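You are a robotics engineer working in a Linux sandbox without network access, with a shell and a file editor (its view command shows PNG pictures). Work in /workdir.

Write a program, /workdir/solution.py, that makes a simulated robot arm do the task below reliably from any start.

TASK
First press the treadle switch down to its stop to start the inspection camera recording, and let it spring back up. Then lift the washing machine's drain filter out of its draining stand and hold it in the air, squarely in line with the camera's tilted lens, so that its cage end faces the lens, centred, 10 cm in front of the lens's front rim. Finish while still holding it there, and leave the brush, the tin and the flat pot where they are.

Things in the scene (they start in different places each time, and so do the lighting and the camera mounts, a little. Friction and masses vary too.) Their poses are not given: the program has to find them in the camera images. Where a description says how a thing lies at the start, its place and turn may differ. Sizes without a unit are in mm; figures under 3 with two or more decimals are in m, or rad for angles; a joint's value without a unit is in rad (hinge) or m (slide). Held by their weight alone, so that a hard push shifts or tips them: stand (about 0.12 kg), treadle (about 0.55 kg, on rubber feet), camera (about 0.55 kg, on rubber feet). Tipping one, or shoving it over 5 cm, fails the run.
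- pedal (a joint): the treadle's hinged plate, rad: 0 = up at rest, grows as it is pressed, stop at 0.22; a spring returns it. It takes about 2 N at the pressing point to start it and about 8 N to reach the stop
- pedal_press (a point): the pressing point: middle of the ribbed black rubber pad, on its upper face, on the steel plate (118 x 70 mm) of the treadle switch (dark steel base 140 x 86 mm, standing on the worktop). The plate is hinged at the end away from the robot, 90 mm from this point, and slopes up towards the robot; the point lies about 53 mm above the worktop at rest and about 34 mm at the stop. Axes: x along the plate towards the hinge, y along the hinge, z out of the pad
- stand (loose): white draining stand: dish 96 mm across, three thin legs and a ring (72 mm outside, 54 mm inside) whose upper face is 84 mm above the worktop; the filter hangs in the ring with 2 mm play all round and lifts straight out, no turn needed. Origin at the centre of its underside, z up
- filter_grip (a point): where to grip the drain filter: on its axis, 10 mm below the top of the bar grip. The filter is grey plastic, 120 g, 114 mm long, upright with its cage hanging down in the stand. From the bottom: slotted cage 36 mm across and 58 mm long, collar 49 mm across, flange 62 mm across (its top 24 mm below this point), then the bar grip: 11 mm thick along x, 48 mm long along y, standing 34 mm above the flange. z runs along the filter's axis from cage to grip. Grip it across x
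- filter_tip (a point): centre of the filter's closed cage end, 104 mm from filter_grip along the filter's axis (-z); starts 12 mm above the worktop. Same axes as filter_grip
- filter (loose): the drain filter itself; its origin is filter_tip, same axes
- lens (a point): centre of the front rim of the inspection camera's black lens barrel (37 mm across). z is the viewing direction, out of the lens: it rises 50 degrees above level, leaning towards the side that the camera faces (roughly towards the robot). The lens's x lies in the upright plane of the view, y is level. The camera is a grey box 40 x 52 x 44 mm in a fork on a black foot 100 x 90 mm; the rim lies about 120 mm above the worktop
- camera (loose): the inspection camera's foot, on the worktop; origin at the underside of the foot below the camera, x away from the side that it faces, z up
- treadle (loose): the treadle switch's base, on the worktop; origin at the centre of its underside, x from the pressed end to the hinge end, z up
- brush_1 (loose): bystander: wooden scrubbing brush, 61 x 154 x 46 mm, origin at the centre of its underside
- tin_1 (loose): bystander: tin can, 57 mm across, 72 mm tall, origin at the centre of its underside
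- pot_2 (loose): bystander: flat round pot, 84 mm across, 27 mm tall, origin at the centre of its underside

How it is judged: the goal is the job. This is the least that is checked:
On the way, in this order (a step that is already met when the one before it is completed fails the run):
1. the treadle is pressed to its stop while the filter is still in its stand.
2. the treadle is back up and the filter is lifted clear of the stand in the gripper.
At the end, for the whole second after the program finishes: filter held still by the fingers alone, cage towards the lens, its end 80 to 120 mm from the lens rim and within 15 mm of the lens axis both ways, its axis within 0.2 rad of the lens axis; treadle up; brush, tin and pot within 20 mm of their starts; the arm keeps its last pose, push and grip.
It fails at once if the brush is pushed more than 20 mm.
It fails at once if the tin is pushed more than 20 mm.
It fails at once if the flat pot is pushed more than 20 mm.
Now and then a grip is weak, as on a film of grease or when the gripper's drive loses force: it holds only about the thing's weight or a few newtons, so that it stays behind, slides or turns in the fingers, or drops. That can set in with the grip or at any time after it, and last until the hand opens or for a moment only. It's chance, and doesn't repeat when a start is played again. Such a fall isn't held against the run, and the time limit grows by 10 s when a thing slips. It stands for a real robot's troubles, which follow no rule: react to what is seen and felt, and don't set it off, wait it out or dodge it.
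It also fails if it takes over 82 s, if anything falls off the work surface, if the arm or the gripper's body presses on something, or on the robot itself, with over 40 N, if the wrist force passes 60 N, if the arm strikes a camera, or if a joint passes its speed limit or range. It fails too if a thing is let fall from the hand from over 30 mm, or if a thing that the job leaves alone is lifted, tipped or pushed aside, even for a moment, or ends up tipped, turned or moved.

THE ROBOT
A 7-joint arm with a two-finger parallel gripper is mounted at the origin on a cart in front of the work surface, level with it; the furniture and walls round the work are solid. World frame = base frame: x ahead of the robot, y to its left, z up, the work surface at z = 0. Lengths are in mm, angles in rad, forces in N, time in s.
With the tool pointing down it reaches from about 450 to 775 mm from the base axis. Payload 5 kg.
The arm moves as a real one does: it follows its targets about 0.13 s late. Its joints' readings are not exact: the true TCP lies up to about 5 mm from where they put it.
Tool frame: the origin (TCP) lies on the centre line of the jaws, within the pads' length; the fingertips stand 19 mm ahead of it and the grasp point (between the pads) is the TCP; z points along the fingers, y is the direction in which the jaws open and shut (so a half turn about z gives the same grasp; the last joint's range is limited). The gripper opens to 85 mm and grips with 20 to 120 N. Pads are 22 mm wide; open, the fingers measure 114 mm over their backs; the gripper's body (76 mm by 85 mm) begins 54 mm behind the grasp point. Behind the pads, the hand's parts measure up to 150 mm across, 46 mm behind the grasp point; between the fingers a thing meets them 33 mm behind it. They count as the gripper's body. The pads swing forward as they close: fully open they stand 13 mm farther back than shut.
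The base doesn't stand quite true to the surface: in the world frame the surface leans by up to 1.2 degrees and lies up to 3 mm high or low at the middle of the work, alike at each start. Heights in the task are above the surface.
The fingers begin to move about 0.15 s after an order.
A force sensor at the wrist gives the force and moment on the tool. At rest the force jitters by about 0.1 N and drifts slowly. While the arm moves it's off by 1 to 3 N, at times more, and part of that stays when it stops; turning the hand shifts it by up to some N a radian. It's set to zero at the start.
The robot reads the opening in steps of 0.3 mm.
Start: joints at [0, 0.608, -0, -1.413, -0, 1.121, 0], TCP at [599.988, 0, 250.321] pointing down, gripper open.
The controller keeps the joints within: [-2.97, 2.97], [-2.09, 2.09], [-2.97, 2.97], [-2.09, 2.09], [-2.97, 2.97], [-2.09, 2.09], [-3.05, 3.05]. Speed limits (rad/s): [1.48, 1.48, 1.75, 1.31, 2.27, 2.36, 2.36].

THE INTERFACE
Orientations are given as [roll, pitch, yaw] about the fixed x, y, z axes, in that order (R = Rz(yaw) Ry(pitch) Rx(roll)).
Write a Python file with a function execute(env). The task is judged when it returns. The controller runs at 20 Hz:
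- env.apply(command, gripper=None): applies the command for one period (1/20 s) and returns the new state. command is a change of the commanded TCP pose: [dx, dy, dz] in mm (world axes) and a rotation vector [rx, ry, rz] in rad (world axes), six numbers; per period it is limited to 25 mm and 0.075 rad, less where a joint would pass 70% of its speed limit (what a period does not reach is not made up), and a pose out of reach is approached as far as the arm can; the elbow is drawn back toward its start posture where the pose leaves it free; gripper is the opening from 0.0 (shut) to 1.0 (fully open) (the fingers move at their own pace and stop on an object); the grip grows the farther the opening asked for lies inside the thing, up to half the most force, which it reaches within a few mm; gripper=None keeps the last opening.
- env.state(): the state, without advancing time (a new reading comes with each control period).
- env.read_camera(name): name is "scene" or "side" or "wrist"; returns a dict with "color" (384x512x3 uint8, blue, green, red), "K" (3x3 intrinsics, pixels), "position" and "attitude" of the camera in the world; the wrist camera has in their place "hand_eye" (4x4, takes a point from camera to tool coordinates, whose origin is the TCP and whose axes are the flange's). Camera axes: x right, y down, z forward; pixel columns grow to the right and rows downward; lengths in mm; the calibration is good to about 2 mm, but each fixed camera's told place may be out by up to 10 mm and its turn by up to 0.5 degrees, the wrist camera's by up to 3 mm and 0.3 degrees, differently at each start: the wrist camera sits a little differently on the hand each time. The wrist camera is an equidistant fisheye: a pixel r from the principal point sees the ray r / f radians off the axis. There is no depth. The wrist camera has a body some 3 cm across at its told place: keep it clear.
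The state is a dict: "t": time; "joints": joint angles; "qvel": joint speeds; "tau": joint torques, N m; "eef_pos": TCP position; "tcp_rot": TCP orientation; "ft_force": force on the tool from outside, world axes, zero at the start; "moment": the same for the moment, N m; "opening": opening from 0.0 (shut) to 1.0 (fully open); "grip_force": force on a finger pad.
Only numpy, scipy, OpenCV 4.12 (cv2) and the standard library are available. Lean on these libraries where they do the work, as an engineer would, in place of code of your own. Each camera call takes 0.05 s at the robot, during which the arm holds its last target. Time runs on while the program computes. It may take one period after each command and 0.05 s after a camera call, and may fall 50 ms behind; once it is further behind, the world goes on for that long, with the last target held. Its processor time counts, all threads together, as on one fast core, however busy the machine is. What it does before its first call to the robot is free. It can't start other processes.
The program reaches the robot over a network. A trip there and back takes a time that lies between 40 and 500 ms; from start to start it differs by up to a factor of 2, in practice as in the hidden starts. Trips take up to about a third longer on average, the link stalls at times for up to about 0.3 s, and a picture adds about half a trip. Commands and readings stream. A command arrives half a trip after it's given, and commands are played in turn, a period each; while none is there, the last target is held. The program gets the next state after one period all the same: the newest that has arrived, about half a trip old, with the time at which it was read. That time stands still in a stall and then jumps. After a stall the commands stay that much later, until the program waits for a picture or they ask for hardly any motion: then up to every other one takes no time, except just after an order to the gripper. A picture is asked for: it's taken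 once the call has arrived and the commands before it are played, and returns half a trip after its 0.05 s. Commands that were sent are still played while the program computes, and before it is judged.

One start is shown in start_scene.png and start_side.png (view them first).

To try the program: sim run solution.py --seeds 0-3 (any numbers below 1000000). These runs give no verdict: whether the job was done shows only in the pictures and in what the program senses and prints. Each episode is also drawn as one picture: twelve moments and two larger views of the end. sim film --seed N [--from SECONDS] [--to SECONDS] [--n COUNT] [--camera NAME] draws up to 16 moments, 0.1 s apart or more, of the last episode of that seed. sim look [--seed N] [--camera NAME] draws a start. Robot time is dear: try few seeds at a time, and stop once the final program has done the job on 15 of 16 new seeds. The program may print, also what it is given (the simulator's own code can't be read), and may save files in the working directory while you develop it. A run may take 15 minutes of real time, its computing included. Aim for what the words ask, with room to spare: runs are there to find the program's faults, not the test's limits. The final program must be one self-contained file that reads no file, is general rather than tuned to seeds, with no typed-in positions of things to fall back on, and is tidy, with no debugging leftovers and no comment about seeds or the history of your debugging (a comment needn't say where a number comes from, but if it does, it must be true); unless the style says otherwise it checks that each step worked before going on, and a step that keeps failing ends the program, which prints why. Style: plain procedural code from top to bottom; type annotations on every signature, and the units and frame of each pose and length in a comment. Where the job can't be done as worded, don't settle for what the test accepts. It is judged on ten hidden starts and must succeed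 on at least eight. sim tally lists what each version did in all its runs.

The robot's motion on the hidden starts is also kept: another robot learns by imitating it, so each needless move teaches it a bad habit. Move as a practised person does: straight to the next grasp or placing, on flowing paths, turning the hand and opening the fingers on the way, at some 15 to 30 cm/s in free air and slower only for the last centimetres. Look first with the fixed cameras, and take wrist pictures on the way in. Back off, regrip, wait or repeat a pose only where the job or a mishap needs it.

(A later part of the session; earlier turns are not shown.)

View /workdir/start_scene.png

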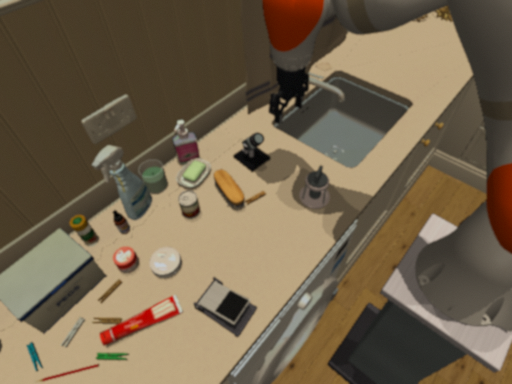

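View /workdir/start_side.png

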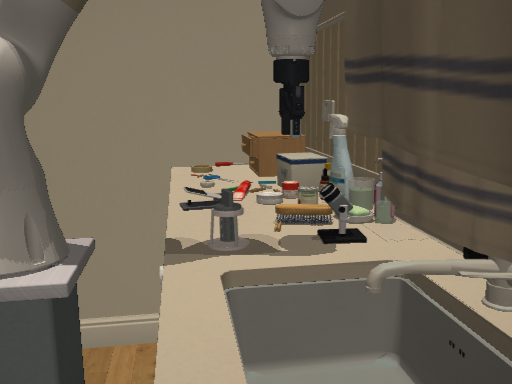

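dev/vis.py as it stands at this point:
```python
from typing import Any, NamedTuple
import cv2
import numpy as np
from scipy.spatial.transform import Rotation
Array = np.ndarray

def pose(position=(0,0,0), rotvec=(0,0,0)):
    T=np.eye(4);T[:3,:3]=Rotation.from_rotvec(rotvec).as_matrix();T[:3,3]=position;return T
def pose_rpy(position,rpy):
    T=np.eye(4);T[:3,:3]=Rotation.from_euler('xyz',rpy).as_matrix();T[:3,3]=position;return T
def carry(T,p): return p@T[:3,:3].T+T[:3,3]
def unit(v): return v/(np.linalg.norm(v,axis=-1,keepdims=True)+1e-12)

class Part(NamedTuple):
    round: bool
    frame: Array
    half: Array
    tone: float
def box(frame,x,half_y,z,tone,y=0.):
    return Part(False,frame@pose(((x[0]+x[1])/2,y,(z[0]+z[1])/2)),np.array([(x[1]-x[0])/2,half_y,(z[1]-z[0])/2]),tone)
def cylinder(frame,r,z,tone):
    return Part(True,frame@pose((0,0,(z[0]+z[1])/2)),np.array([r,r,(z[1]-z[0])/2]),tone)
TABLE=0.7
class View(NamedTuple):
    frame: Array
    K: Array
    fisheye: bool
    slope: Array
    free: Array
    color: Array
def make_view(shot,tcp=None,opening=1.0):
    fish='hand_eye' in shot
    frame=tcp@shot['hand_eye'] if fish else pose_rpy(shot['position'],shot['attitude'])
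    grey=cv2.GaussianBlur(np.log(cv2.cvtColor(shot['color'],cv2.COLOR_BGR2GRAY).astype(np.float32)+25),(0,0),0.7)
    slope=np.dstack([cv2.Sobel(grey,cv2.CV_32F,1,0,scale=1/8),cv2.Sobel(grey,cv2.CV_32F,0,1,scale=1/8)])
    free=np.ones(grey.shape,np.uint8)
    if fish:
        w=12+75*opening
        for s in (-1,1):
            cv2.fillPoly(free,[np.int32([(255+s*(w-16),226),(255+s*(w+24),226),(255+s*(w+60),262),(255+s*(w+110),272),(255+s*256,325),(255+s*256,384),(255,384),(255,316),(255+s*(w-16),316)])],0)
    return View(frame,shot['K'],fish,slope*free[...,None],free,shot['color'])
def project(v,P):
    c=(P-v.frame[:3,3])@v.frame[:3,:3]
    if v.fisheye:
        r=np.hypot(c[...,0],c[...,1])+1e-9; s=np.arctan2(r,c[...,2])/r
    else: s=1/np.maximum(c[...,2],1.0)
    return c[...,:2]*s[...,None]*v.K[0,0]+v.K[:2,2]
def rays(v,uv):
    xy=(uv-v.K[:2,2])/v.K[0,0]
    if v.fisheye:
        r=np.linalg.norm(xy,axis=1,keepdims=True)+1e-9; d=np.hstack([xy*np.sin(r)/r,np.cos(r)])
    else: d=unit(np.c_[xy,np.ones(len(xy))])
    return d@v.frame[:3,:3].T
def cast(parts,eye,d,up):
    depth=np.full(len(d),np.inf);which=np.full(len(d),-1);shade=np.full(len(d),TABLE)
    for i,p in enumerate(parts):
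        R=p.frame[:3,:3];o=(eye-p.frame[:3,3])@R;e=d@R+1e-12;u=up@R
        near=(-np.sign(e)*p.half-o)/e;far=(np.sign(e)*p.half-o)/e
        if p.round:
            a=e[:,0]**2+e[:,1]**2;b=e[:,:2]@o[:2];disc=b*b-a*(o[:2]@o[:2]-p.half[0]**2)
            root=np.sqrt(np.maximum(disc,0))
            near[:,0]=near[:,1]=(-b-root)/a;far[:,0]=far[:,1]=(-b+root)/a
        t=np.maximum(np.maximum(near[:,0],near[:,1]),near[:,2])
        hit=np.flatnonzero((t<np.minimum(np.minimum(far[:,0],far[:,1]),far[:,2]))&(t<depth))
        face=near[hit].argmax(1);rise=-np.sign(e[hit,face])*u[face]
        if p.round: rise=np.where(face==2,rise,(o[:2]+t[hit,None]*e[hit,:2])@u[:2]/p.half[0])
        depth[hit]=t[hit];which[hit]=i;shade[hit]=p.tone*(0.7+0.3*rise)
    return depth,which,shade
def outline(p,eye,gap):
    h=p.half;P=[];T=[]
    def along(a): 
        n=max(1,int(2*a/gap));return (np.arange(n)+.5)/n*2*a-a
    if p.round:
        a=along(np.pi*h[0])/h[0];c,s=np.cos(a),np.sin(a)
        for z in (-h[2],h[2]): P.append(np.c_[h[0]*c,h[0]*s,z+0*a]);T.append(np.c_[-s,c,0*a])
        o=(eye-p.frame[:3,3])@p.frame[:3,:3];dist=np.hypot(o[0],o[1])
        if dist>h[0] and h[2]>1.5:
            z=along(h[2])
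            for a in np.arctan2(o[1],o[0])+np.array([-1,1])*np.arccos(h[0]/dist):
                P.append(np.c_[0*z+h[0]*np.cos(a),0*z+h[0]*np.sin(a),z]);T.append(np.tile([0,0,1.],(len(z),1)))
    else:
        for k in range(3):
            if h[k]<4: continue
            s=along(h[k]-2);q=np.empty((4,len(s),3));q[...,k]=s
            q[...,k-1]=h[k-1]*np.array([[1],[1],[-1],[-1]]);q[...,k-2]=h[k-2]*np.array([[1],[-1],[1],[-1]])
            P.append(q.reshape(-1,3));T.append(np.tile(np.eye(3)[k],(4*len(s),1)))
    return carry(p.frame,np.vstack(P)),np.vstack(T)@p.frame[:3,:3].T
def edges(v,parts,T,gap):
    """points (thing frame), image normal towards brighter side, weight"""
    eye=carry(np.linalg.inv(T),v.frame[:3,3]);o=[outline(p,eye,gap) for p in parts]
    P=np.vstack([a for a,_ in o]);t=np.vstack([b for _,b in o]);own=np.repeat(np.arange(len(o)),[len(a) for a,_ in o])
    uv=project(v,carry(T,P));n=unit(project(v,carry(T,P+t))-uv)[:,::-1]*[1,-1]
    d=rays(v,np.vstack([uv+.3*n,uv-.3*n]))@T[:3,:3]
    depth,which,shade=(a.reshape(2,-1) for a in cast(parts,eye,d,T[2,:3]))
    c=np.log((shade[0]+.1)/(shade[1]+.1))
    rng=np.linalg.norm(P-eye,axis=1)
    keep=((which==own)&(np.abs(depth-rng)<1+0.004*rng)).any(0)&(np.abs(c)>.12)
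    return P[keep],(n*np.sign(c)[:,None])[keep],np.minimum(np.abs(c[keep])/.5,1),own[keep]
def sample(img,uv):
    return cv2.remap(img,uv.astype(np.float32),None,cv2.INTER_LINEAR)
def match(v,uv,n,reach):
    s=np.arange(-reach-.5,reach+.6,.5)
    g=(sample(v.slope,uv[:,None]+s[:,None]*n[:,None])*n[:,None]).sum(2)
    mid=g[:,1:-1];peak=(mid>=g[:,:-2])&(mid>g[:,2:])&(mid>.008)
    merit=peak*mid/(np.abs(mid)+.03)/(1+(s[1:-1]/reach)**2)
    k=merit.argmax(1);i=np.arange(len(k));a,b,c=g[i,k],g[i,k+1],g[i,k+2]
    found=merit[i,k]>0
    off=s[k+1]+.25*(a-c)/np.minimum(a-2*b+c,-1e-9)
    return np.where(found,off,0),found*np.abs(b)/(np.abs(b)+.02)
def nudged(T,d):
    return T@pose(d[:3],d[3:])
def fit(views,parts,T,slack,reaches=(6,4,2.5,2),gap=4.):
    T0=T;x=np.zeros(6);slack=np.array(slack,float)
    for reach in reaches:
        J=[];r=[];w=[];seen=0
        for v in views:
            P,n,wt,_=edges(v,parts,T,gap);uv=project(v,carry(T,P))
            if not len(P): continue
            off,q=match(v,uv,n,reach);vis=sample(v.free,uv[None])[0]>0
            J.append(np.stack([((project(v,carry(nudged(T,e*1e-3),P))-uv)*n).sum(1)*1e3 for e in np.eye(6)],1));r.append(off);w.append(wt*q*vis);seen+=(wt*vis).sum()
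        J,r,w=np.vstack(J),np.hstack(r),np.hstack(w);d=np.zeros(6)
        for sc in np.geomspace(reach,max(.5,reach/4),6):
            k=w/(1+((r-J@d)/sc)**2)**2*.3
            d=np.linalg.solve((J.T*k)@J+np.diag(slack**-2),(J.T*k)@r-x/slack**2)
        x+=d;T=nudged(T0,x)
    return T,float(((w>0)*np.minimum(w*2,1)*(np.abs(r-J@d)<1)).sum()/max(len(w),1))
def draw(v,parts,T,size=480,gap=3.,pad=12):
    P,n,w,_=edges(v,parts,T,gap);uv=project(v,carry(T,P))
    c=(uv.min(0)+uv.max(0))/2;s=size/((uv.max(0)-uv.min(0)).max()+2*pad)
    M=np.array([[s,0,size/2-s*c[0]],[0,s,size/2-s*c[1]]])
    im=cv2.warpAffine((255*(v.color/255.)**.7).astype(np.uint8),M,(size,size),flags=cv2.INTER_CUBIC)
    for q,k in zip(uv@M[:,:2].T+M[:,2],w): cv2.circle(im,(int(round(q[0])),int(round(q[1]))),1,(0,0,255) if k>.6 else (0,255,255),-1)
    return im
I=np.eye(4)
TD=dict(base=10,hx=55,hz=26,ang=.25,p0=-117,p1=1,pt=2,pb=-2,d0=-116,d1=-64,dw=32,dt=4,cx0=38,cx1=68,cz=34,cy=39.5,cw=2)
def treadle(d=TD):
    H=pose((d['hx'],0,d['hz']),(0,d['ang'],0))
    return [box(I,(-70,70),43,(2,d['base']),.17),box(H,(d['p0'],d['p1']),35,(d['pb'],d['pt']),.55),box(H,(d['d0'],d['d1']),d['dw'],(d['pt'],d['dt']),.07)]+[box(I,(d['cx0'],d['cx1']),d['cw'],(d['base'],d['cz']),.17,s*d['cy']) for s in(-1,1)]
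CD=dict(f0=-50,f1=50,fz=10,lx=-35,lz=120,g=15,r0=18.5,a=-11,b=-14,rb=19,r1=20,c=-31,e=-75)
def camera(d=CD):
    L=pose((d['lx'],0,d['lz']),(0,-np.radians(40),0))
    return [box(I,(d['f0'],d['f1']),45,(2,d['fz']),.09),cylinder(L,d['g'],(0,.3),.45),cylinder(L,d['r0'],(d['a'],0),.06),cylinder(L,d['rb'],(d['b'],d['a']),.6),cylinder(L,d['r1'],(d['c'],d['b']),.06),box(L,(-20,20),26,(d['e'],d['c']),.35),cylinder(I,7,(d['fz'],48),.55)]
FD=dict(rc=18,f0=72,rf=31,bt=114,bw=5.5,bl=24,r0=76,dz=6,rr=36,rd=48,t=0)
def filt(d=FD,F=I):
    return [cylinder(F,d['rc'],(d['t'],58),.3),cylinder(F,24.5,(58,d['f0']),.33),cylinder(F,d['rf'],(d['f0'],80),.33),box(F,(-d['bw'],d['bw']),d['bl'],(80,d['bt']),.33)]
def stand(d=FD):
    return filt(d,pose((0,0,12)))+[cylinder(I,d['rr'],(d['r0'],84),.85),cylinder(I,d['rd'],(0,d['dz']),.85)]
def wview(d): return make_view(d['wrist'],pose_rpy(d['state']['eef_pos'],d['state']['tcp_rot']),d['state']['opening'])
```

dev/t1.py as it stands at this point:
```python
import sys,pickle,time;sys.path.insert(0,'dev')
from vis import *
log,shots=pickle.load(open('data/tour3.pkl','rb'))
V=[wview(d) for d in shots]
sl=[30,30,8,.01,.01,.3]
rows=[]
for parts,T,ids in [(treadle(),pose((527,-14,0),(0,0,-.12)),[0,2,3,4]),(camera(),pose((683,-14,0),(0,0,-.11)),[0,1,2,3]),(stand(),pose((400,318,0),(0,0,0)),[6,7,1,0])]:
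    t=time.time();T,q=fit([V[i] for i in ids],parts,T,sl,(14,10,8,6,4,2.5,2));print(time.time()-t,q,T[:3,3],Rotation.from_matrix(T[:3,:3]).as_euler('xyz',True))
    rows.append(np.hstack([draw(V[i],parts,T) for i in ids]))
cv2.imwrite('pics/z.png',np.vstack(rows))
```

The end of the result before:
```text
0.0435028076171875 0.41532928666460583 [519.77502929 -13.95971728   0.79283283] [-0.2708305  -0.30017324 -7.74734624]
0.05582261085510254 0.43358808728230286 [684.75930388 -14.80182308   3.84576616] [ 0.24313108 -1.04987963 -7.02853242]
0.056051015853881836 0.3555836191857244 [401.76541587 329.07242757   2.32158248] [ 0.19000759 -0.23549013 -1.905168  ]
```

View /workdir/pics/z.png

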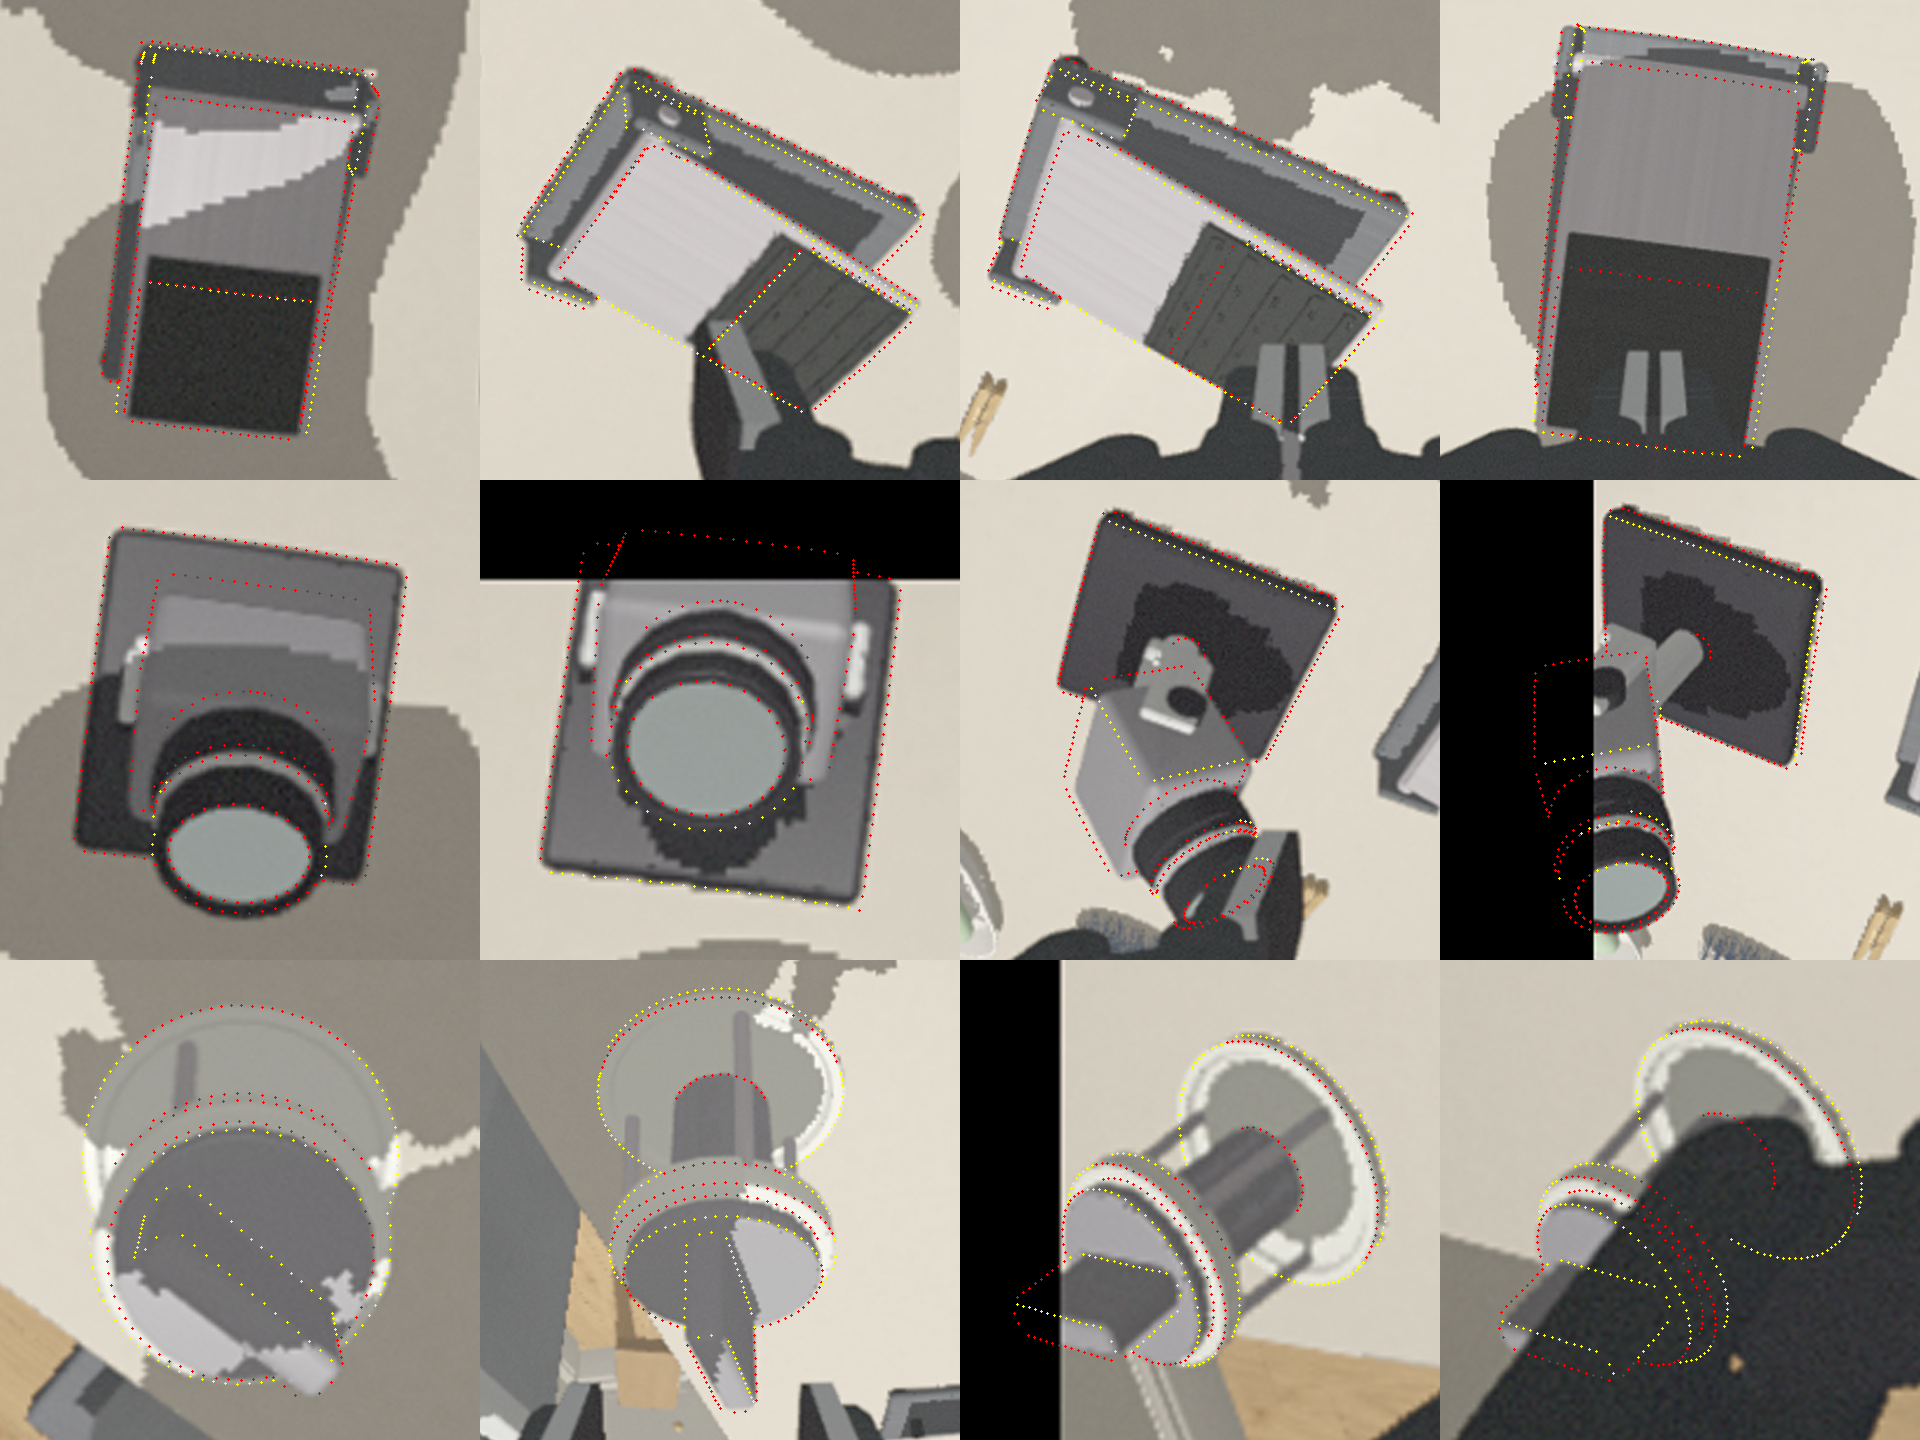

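```bash
cd /workdir; python - <<'E'
s=open('dev/vis.py').read()
s=s.replace("keep=((which==own)&(np.abs(depth-rng)<1+0.004*rng)).any(0)&","keep=(which==own).any(0)&(depth>rng*0.997-0.5).any(0)&")
s=s.replace("hx=55,hz=26,ang=.25,p0=-117,p1=1,pt=2,pb=-2,d0=-116,d1=-64","hx=56,hz=26,ang=.25,p0=-115,p1=3,pt=2,pb=-2,d0=-115,d1=-58").replace("c=-31,e=-75","c=-28,e=-72")
s+='''
def search(views,parts,centre,span,step,yaws,gap,flip=0.):
    """score[yaw,y,x]"""
    size=max(np.linalg.norm(p.frame[:2,3])+np.linalg.norm(p.half[:2]) for p in parts);pad=int(size/step)+2
    nx,ny=int(span[0]/step),int(span[1]/step)
    gx,gy=np.meshgrid(centre[0]+step*np.arange(-nx-pad,nx+pad+1),centre[1]+step*np.arange(-ny-pad,ny+pad+1))
    score=np.zeros((len(yaws),2*ny+1,2*nx+1),np.float32)
    for v in views:
        px=v.K[0,0]/np.linalg.norm(centre-v.frame[:3,3])
        g=cv2.GaussianBlur(v.slope,(0,0),max(.3,.5*step*px));g=g/(np.linalg.norm(g,axis=2,keepdims=True)+.03/max(1,.5*step*px))
        layers={}
        for sc,yaw in zip(score,yaws):
            T=pose(centre,(0,0,yaw));P,n,w,_=edges(v,parts,T,gap)
            n=n*(w/w.sum())[:,None]
            for (i,j,k),(a,b) in zip(np.rint(P@T[:3,:3].T/step).astype(int).tolist(),n.tolist()):
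                if k not in layers: layers[k]=cv2.split(sample(g,project(v,np.dstack([gx,gy,np.full(gx.shape,centre[2]+k*step)]))))
                win=np.s_[pad+j:pad+j+2*ny+1,pad+i:pad+i+2*nx+1]
                sc+=a*layers[k][0][win]+b*layers[k][1][win]
    score/=len(views)
    k,j,i=np.unravel_index(score.argmax(),score.shape)
    s2=score.max(0);s2[max(0,j-int(40/step)):j+int(40/step),max(0,i-int(40/step)):i+int(40/step)]=-1
    return pose(centre+step*np.array([i-nx,j-ny,0]),(0,0,yaws[k])),score.max(),s2.max()
def yaw(T): return np.degrees(np.arctan2(T[1,0],T[0,0]))
'''
open('dev/vis.py','w').write(s)
E
cat > dev/t2.py <<'E'
import sys,pickle,time;sys.path.insert(0,'dev')
from vis import *
cv2.setNumThreads(1)
ims=[];out={}
for s in range(16):
    d=pickle.load(open(f'data/s{s}.pkl','rb'));S=make_view(d['scene']);W=wview(d)
    for name,parts,yaws in [('tr',treadle(),np.radians(np.arange(-70,71,10))),('st',stand(),np.radians(np.arange(-90,90,20))),('ca',camera(),np.radians(np.arange(-50,51,10)))]:
        t=time.time();T,a,b=search([S],parts,np.array([580,100,0.]),(240,380),4,yaws,9);t=time.time()-t
        T2,q=fit([S],parts,T,[10,10,.1,.001,.001,.3],(2.5,2,2),5)
        print(s,name,f'{t:.2f} {a:.2f} {b:.2f} q{q:.2f}',T2[:3,3].round(0),yaw(T).round(),yaw(T2).round(),end=' | ')
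        ims.append(draw(S,parts,T2,240,7,6));out[s,name]=T2
    print()
pickle.dump(out,open('data/coarse.pkl','wb'))
cv2.imwrite('pics/z.png',np.vstack([np.hstack(ims[i*6:i*6+6]) for i in range(8)]))
E
OPENBLAS_NUM_THREADS=1 python dev/t2.py
```

View /workdir/pics/z.png

```text
0 tr 0.08 0.53 0.30 q0.60 [440. 337.  -0.] 30.0 25.0 | 0 st 0.05 0.39 0.24 q0.40 [468.  36.  -0.] -10.0 -3.0 | 0 ca 0.07 0.40 0.23 q0.44 [699. -76.  -0.] 10.0 12.0 | 
1 tr 0.06 0.50 0.29 q0.56 [484. 304.  -0.] 20.0 24.0 | 1 st 0.05 0.31 0.23 q0.47 [456.  88.  -0.] 10.0 15.0 | 1 ca 0.07 0.39 0.29 q0.39 [ 734. -106.    0.] 10.0 15.0 | 
2 tr 0.06 0.46 0.32 q0.48 [542. 363.  -0.] -10.0 -12.0 | 2 st 0.05 0.40 0.22 q0.40 [425. 194.   0.] -30.0 -29.0 | 2 ca 0.06 0.42 0.26 q0.46 [717.  40.  -0.] 20.0 14.0 | 
3 tr 0.06 0.46 0.29 q0.52 [524. -11.  -0.] -10.0 -10.0 | 3 st 0.05 0.35 0.23 q0.46 [404. 326.   0.] -10.0 0.0 | 3 ca 0.07 0.46 0.28 q0.48 [683. -15.  -0.] -10.0 -8.0 | 
4 tr 0.06 0.51 0.27 q0.55 [491.  37.  -0.] -30.0 -29.0 | 4 st 0.05 0.36 0.22 q0.34 [521. 228.   0.] -50.0 -47.0 | 4 ca 0.07 0.43 0.26 q0.55 [684. -45.  -0.] -10.0 -8.0 | 
5 tr 0.06 0.50 0.38 q0.55 [494.  60.  -0.] -40.0 -46.0 | 5 st 0.05 0.32 0.26 q0.26 [418. 397.   0.] -50.0 -49.0 | 5 ca 0.07 0.44 0.37 q0.46 [765. -81.  -0.] -10.0 -4.0 | 
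6 tr 0.06 0.46 0.26 q0.60 [464. 254.  -0.] -30.0 -27.0 | 6 st 0.05 0.38 0.22 q0.40 [491.  49.  -0.] -50.0 -56.0 | 6 ca 0.07 0.44 0.23 q0.50 [743.  68.  -0.] -20.0 -13.0 | 
7 tr 0.06 0.47 0.31 q0.52 [477. 245.  -0.] 20.0 15.0 | 7 st 0.05 0.35 0.24 q0.40 [475. 443.  -0.] -30.0 -31.0 | 7 ca 0.07 0.39 0.23 q0.45 [647. -52.  -0.] 30.0 27.0 | 
8 tr 0.06 0.44 0.26 q0.60 [503. 340.  -0.] 0.0 5.0 | 8 st 0.05 0.35 0.23 q0.43 [457. 192.  -0.] -10.0 -4.0 | 8 ca 0.07 0.43 0.25 q0.51 [705.  22.  -0.] -10.0 -8.0 | 
9 tr 0.06 0.49 0.28 q0.56 [447. 132.  -0.] 20.0 16.0 | 9 st 0.05 0.32 0.24 q0.36 [511. 365.  -0.] -50.0 -50.0 | 9 ca 0.07 0.44 0.25 q0.46 [681. -25.  -0.] -10.0 -5.0 | 
10 tr 0.06 0.53 0.26 q0.60 [471. 361.  -0.] 0.0 -1.0 | 10 st 0.05 0.43 0.22 q0.39 [460. 114.   0.] -30.0 -27.0 | 10 ca 0.07 0.45 0.23 q0.49 [722.   8.  -0.] -10.0 -10.0 | 
11 tr 0.06 0.42 0.28 q0.60 [452. 249.  -0.] -40.0 -44.0 | 11 st 0.05 0.44 0.23 q0.36 [427.  -7.   0.] -50.0 -48.0 | 11 ca 0.07 0.44 0.29 q0.47 [682. -48.   0.] 10.0 5.0 | 
12 tr 0.07 0.46 0.28 q0.50 [449. 151.  -0.] 0.0 5.0 | 12 st 0.05 0.40 0.24 q0.39 [472. 294.   0.] -50.0 -48.0 | 12 ca 0.07 0.38 0.24 q0.51 [595.  33.  -0.] -10.0 -2.0 | 
13 tr 0.06 0.51 0.29 q0.56 [498.  22.  -0.] -20.0 -20.0 | 13 st 0.05 0.41 0.24 q0.45 [460. 284.  -0.] -50.0 -49.0 | 13 ca 0.07 0.36 0.26 q0.44 [687. -82.   0.] 0.0 -1.0 | 
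14 tr 0.06 0.39 0.28 q0.57 [426. 188.   0.] 10.0 7.0 | 14 st 0.05 0.31 0.21 q0.39 [399. 394.  -0.] -50.0 -49.0 | 14 ca 0.07 0.43 0.22 q0.50 [710.  10.  -0.] -10.0 -6.0 | 
15 tr 0.06 0.52 0.31 q0.47 [422. 304.  -0.] -10.0 -8.0 | 15 st 0.05 0.45 0.28 q0.42 [563.  28.   0.] -30.0 -28.0 | 15 ca 0.07 0.31 0.26 q0.28 [736. -95.  -0.] -40.0 -33.0 |
```

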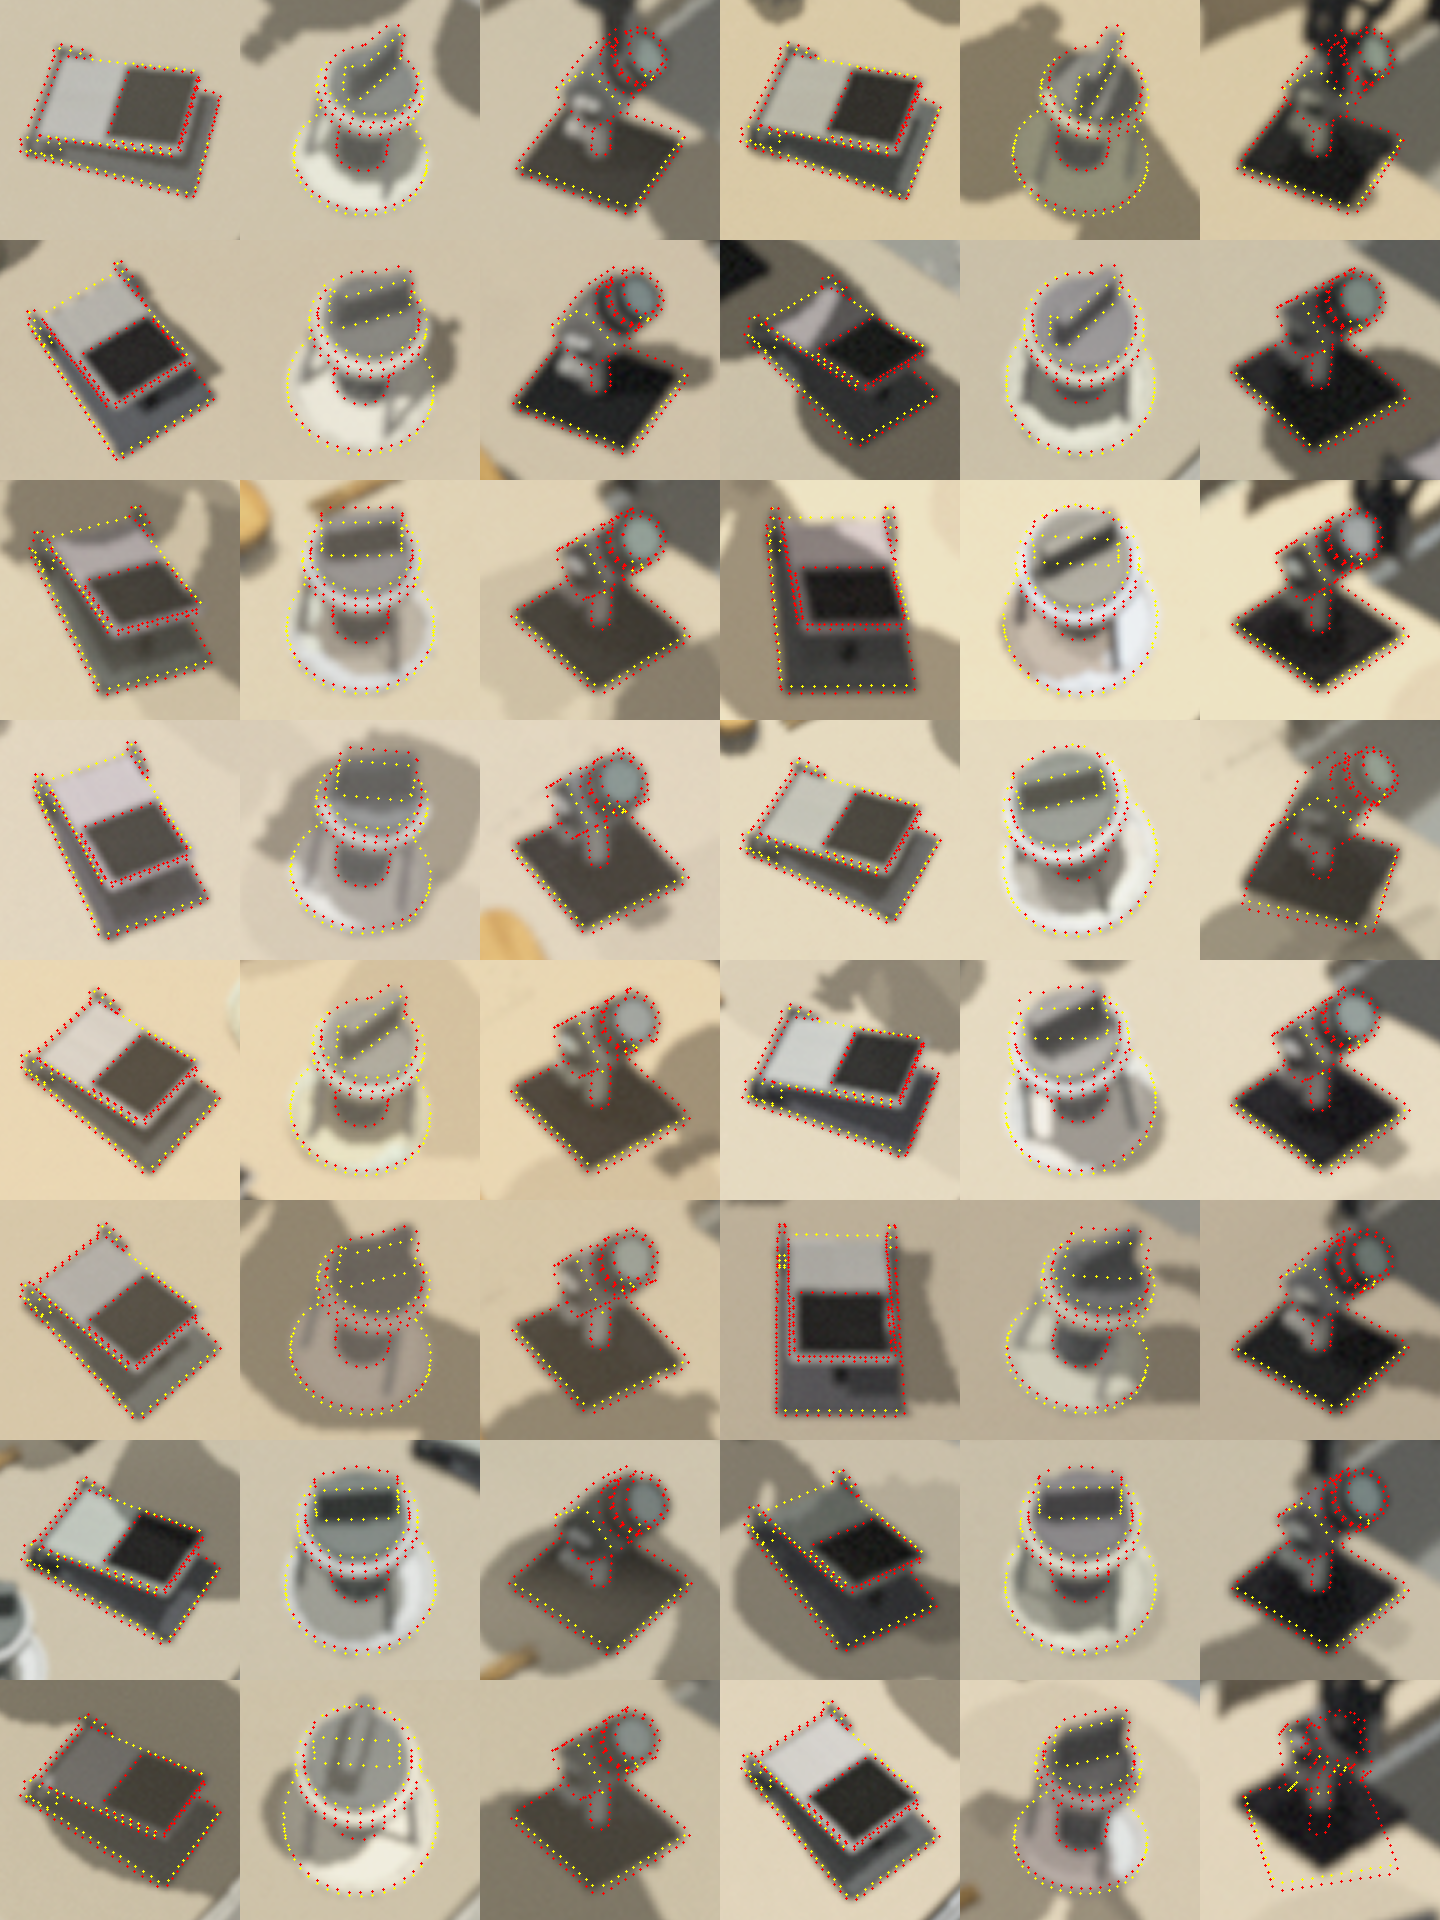

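```bash
cd /workdir; cat > dev/cal.py <<'E'
import sys,pickle,time;sys.path.insert(0,'dev')
from vis import *
from scipy.optimize import least_squares
log,shots=pickle.load(open('data/tour3.pkl','rb'));V=[wview(d) for d in shots]
C=pickle.load(open('data/coarse.pkl','rb'))
W={s:wview(pickle.load(open(f'data/s{s}.pkl','rb'))) for s in range(16)}
def run(name,fn,D,free,seeds,tour,yaws):
    G=[]
    for s in seeds:
        T,a,b=search([W[s]],fn(D),C[s,name][:3,3],(40,40),2,yaws if name!='tr' else np.radians(yaw(C[s,name])+np.arange(-8,9,4)),6)
        G.append([[W[s]],T]);
    G.append([[V[i] for i in tour[1]],tour[0]])
    D=dict(D)
    for it in range(8):
        parts=fn(D);A=np.zeros((len(free),)*2);B=np.zeros(len(free));qs=[]
        for g in G:
            g[1],q=fit(g[0],parts,g[1],[10,10,10,.02,.02,.1],(5,3,2) if it<2 else (2,));qs.append(q);T=g[1]
            J=[];r=[];w=[]
            for v in g[0]:
                P,n,wt,own=edges(v,parts,T,2.);uv=project(v,carry(T,P));off,q=match(v,uv,n,4 if it<4 else 2)
                Q=[(np.linalg.inv(parts[o].frame)@np.r_[p,1])[:3]/parts[o].half for p,o in zip(P,own)]
                cols=[((project(v,carry(nudged(T,e*1e-3),P))-uv)*n).sum(1)*1e3 for e in np.eye(6)]
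                for k in free:
                    p2=fn({**D,k:D[k]+1e-3});P2=np.array([carry(p2[o].frame,qq*p2[o].half) for qq,o in zip(Q,own)])
                    cols.append(((project(v,carry(T,P2))-uv)*n).sum(1)*1e3)
                J.append(np.stack(cols,1));r.append(off);w.append(wt*q/(1+(off/(2.5 if it<4 else .8))**2)**2)
            J,r,w=np.vstack(J),np.hstack(r),np.hstack(w);H=(J.T*w)@J;b=(J.T*w)@r
            H[:6,:6]+=np.diag([0,0,0,1e5,1e5,0]); e=Rotation.from_matrix(T[:3,:3]).as_euler('xyz'); b[3:5]-=1e5*e[:2]*0
            S=H[6:,:6]@np.linalg.inv(H[:6,:6]);A+=H[6:,6:]-S@H[:6,6:];B+=b[6:]-S@b[:6]
        dd=np.linalg.solve(A+np.eye(len(free))*1.,B)
        for k,x in zip(free,dd):D[k]+=x
    print(name,{k:round(float(x),3 if k=='ang' else 1) for k,x in D.items()},np.round(qs,2))
    for g in G: print('  ',g[1][:3,3].round(1),Rotation.from_matrix(g[1][:3,:3]).as_euler('zyx',True).round(1))
    ims=[draw(v,fn(D),g[1],384,2.5) for g in G[-5:] for v in g[0]][-5:]
    return np.hstack(ims)
r=[run('ca',camera,CD,['fz','lx','lz','g','a','b','rb','r1','c','e','f0'],range(16),(pose((684.7,-14.8,3),(0,0,-.12)),[0,1,2,3]),np.radians(np.arange(-40,41,5))),
run('tr',treadle,TD,['base','hx','hz','ang','p1','pb','d0','d1','dw','dt','cx0','cx1','cz','cy'],[1,2,4,5,8,13],(pose((520,-14,2),(0,0,-.135)),[0,1,2,3,4]),None),
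run('st',stand,FD,['rc','f0','rf','bt','bw','bl','r0','dz','rr','t'],[0,4,6,13,15],(pose((401.7,329,2),(0,0,0)),[6,7,1]),np.radians(np.arange(-90,90,10)))]
cv2.imwrite('pics/z.png',np.vstack(r))
E
OPENBLAS_NUM_THREADS=1 python dev/cal.py
```

View /workdir/pics/z.png

```text
ca {'f0': -50.0, 'f1': 50.0, 'fz': 9.2, 'lx': -36.6, 'lz': 118.5, 'g': 15.1, 'r0': 18.5, 'a': -8.3, 'b': -12.2, 'rb': 19.7, 'r1': 21.0, 'c': -25.4, 'e': -68.1} [0.75 0.76 0.87 0.86 0.82 0.67 0.76 0.8  0.86 0.85 0.88 0.84 0.73 0.76
 0.87 0.65 0.52]
   [ 7.107e+02 -7.070e+01 -6.000e-01] [13.  -0.9  0.8]
   [ 738.2 -109.2    0.9] [14.9 -0.8  1.4]
   [7.285e+02 2.970e+01 7.000e-01] [16.1 -0.7  0.2]
   [685.2 -14.5   0.9] [-7.2 -1.   0.4]
   [690.1 -42.9  -3.5] [-9.1 -0.9  0.5]
   [764.9 -78.4  -2.7] [-3.4 -0.8  0.6]
   [735.   69.    2.9] [-15.4  -0.8   0.2]
   [667.7 -63.5  -0.8] [17.4 -1.   0.9]
   [6.973e+02 3.210e+01 2.000e-01] [-8.5 -1.  -0.1]
   [693.8 -31.    1.8] [-6.1 -1.2  0.4]
   [724.6  10.4  -1.8] [-12.   -0.8   0.4]
   [689.1 -44.9  -1.7] [ 6.  -0.9  0.2]
   [5.975e+02 4.080e+01 3.000e-01] [-1.  -1.3  0.3]
   [697.5 -77.3   0.9] [ 1.2 -1.2  0.4]
   [7.152e+02 5.000e-01 1.300e+00] [-9.2 -0.9  0.4]
   [ 7.681e+02 -1.133e+02 -3.000e-01] [-3.6 -0.4  1. ]
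   [685.6 -14.7   3.9] [-7.2 -1.   0.3]
tr {'base': 8.1, 'hx': 55.8, 'hz': 24.0, 'ang': 0.273, 'p0': -115.0, 'p1': 3.3, 'pt': 2.0, 'pb': -0.1, 'd0': -114.3, 'd1': -54.7, 'dw': 30.6, 'dt': 5.1, 'cx0': 37.7, 'cx1': 66.3, 'cz': 29.4, 'cy': 40.4, 'cw': 2.0} [0.59 0.73 0.76 0.46 0.72 0.74 0.7 ]
   [477.4 305.7   0.6] [23.5 -1.4  0.2]
   [545.9 355.1  -1. ] [-10.2  -0.7  -1. ]
   [493.6  40.4  -3.3] [-28.4  -0.7   0.6]
   [489.1  63.5  -2.7] [-44.9  -1.2  -0.1]
   [492.2 347.3   0.9] [ 6.3 -0.9 -1. ]
   [5.021e+02 2.160e+01 4.000e-01] [-18.3   0.2   0.3]
   [519.9 -13.8   0.8] [-7.8 -0.8  0.2]
st {'rc': 18.1, 'f0': 73.8, 'rf': 30.5, 'bt': 113.5, 'bw': 4.9, 'bl': 23.3, 'r0': 73.6, 'dz': 7.0, 'rr': 35.5, 'rd': 48.0, 't': 1.0} [0.71 0.7  0.65 0.41 0.59 0.59]
   [477.1  38.6   2.4] [-2.9 -0.3  0.9]
   [522.5 233.8  -1.7] [-31.9  -0.6   0.5]
   [481.7  50.4   2.5] [-41.9  -0.6   0.4]
   [466.5 283.    5.9] [-57.   -0.3   0.8]
   [572.8  32.4   5. ] [-21.6  -0.2   0.5]
   [402.  329.1   1.8] [-0.3 -0.3  0.3]
```

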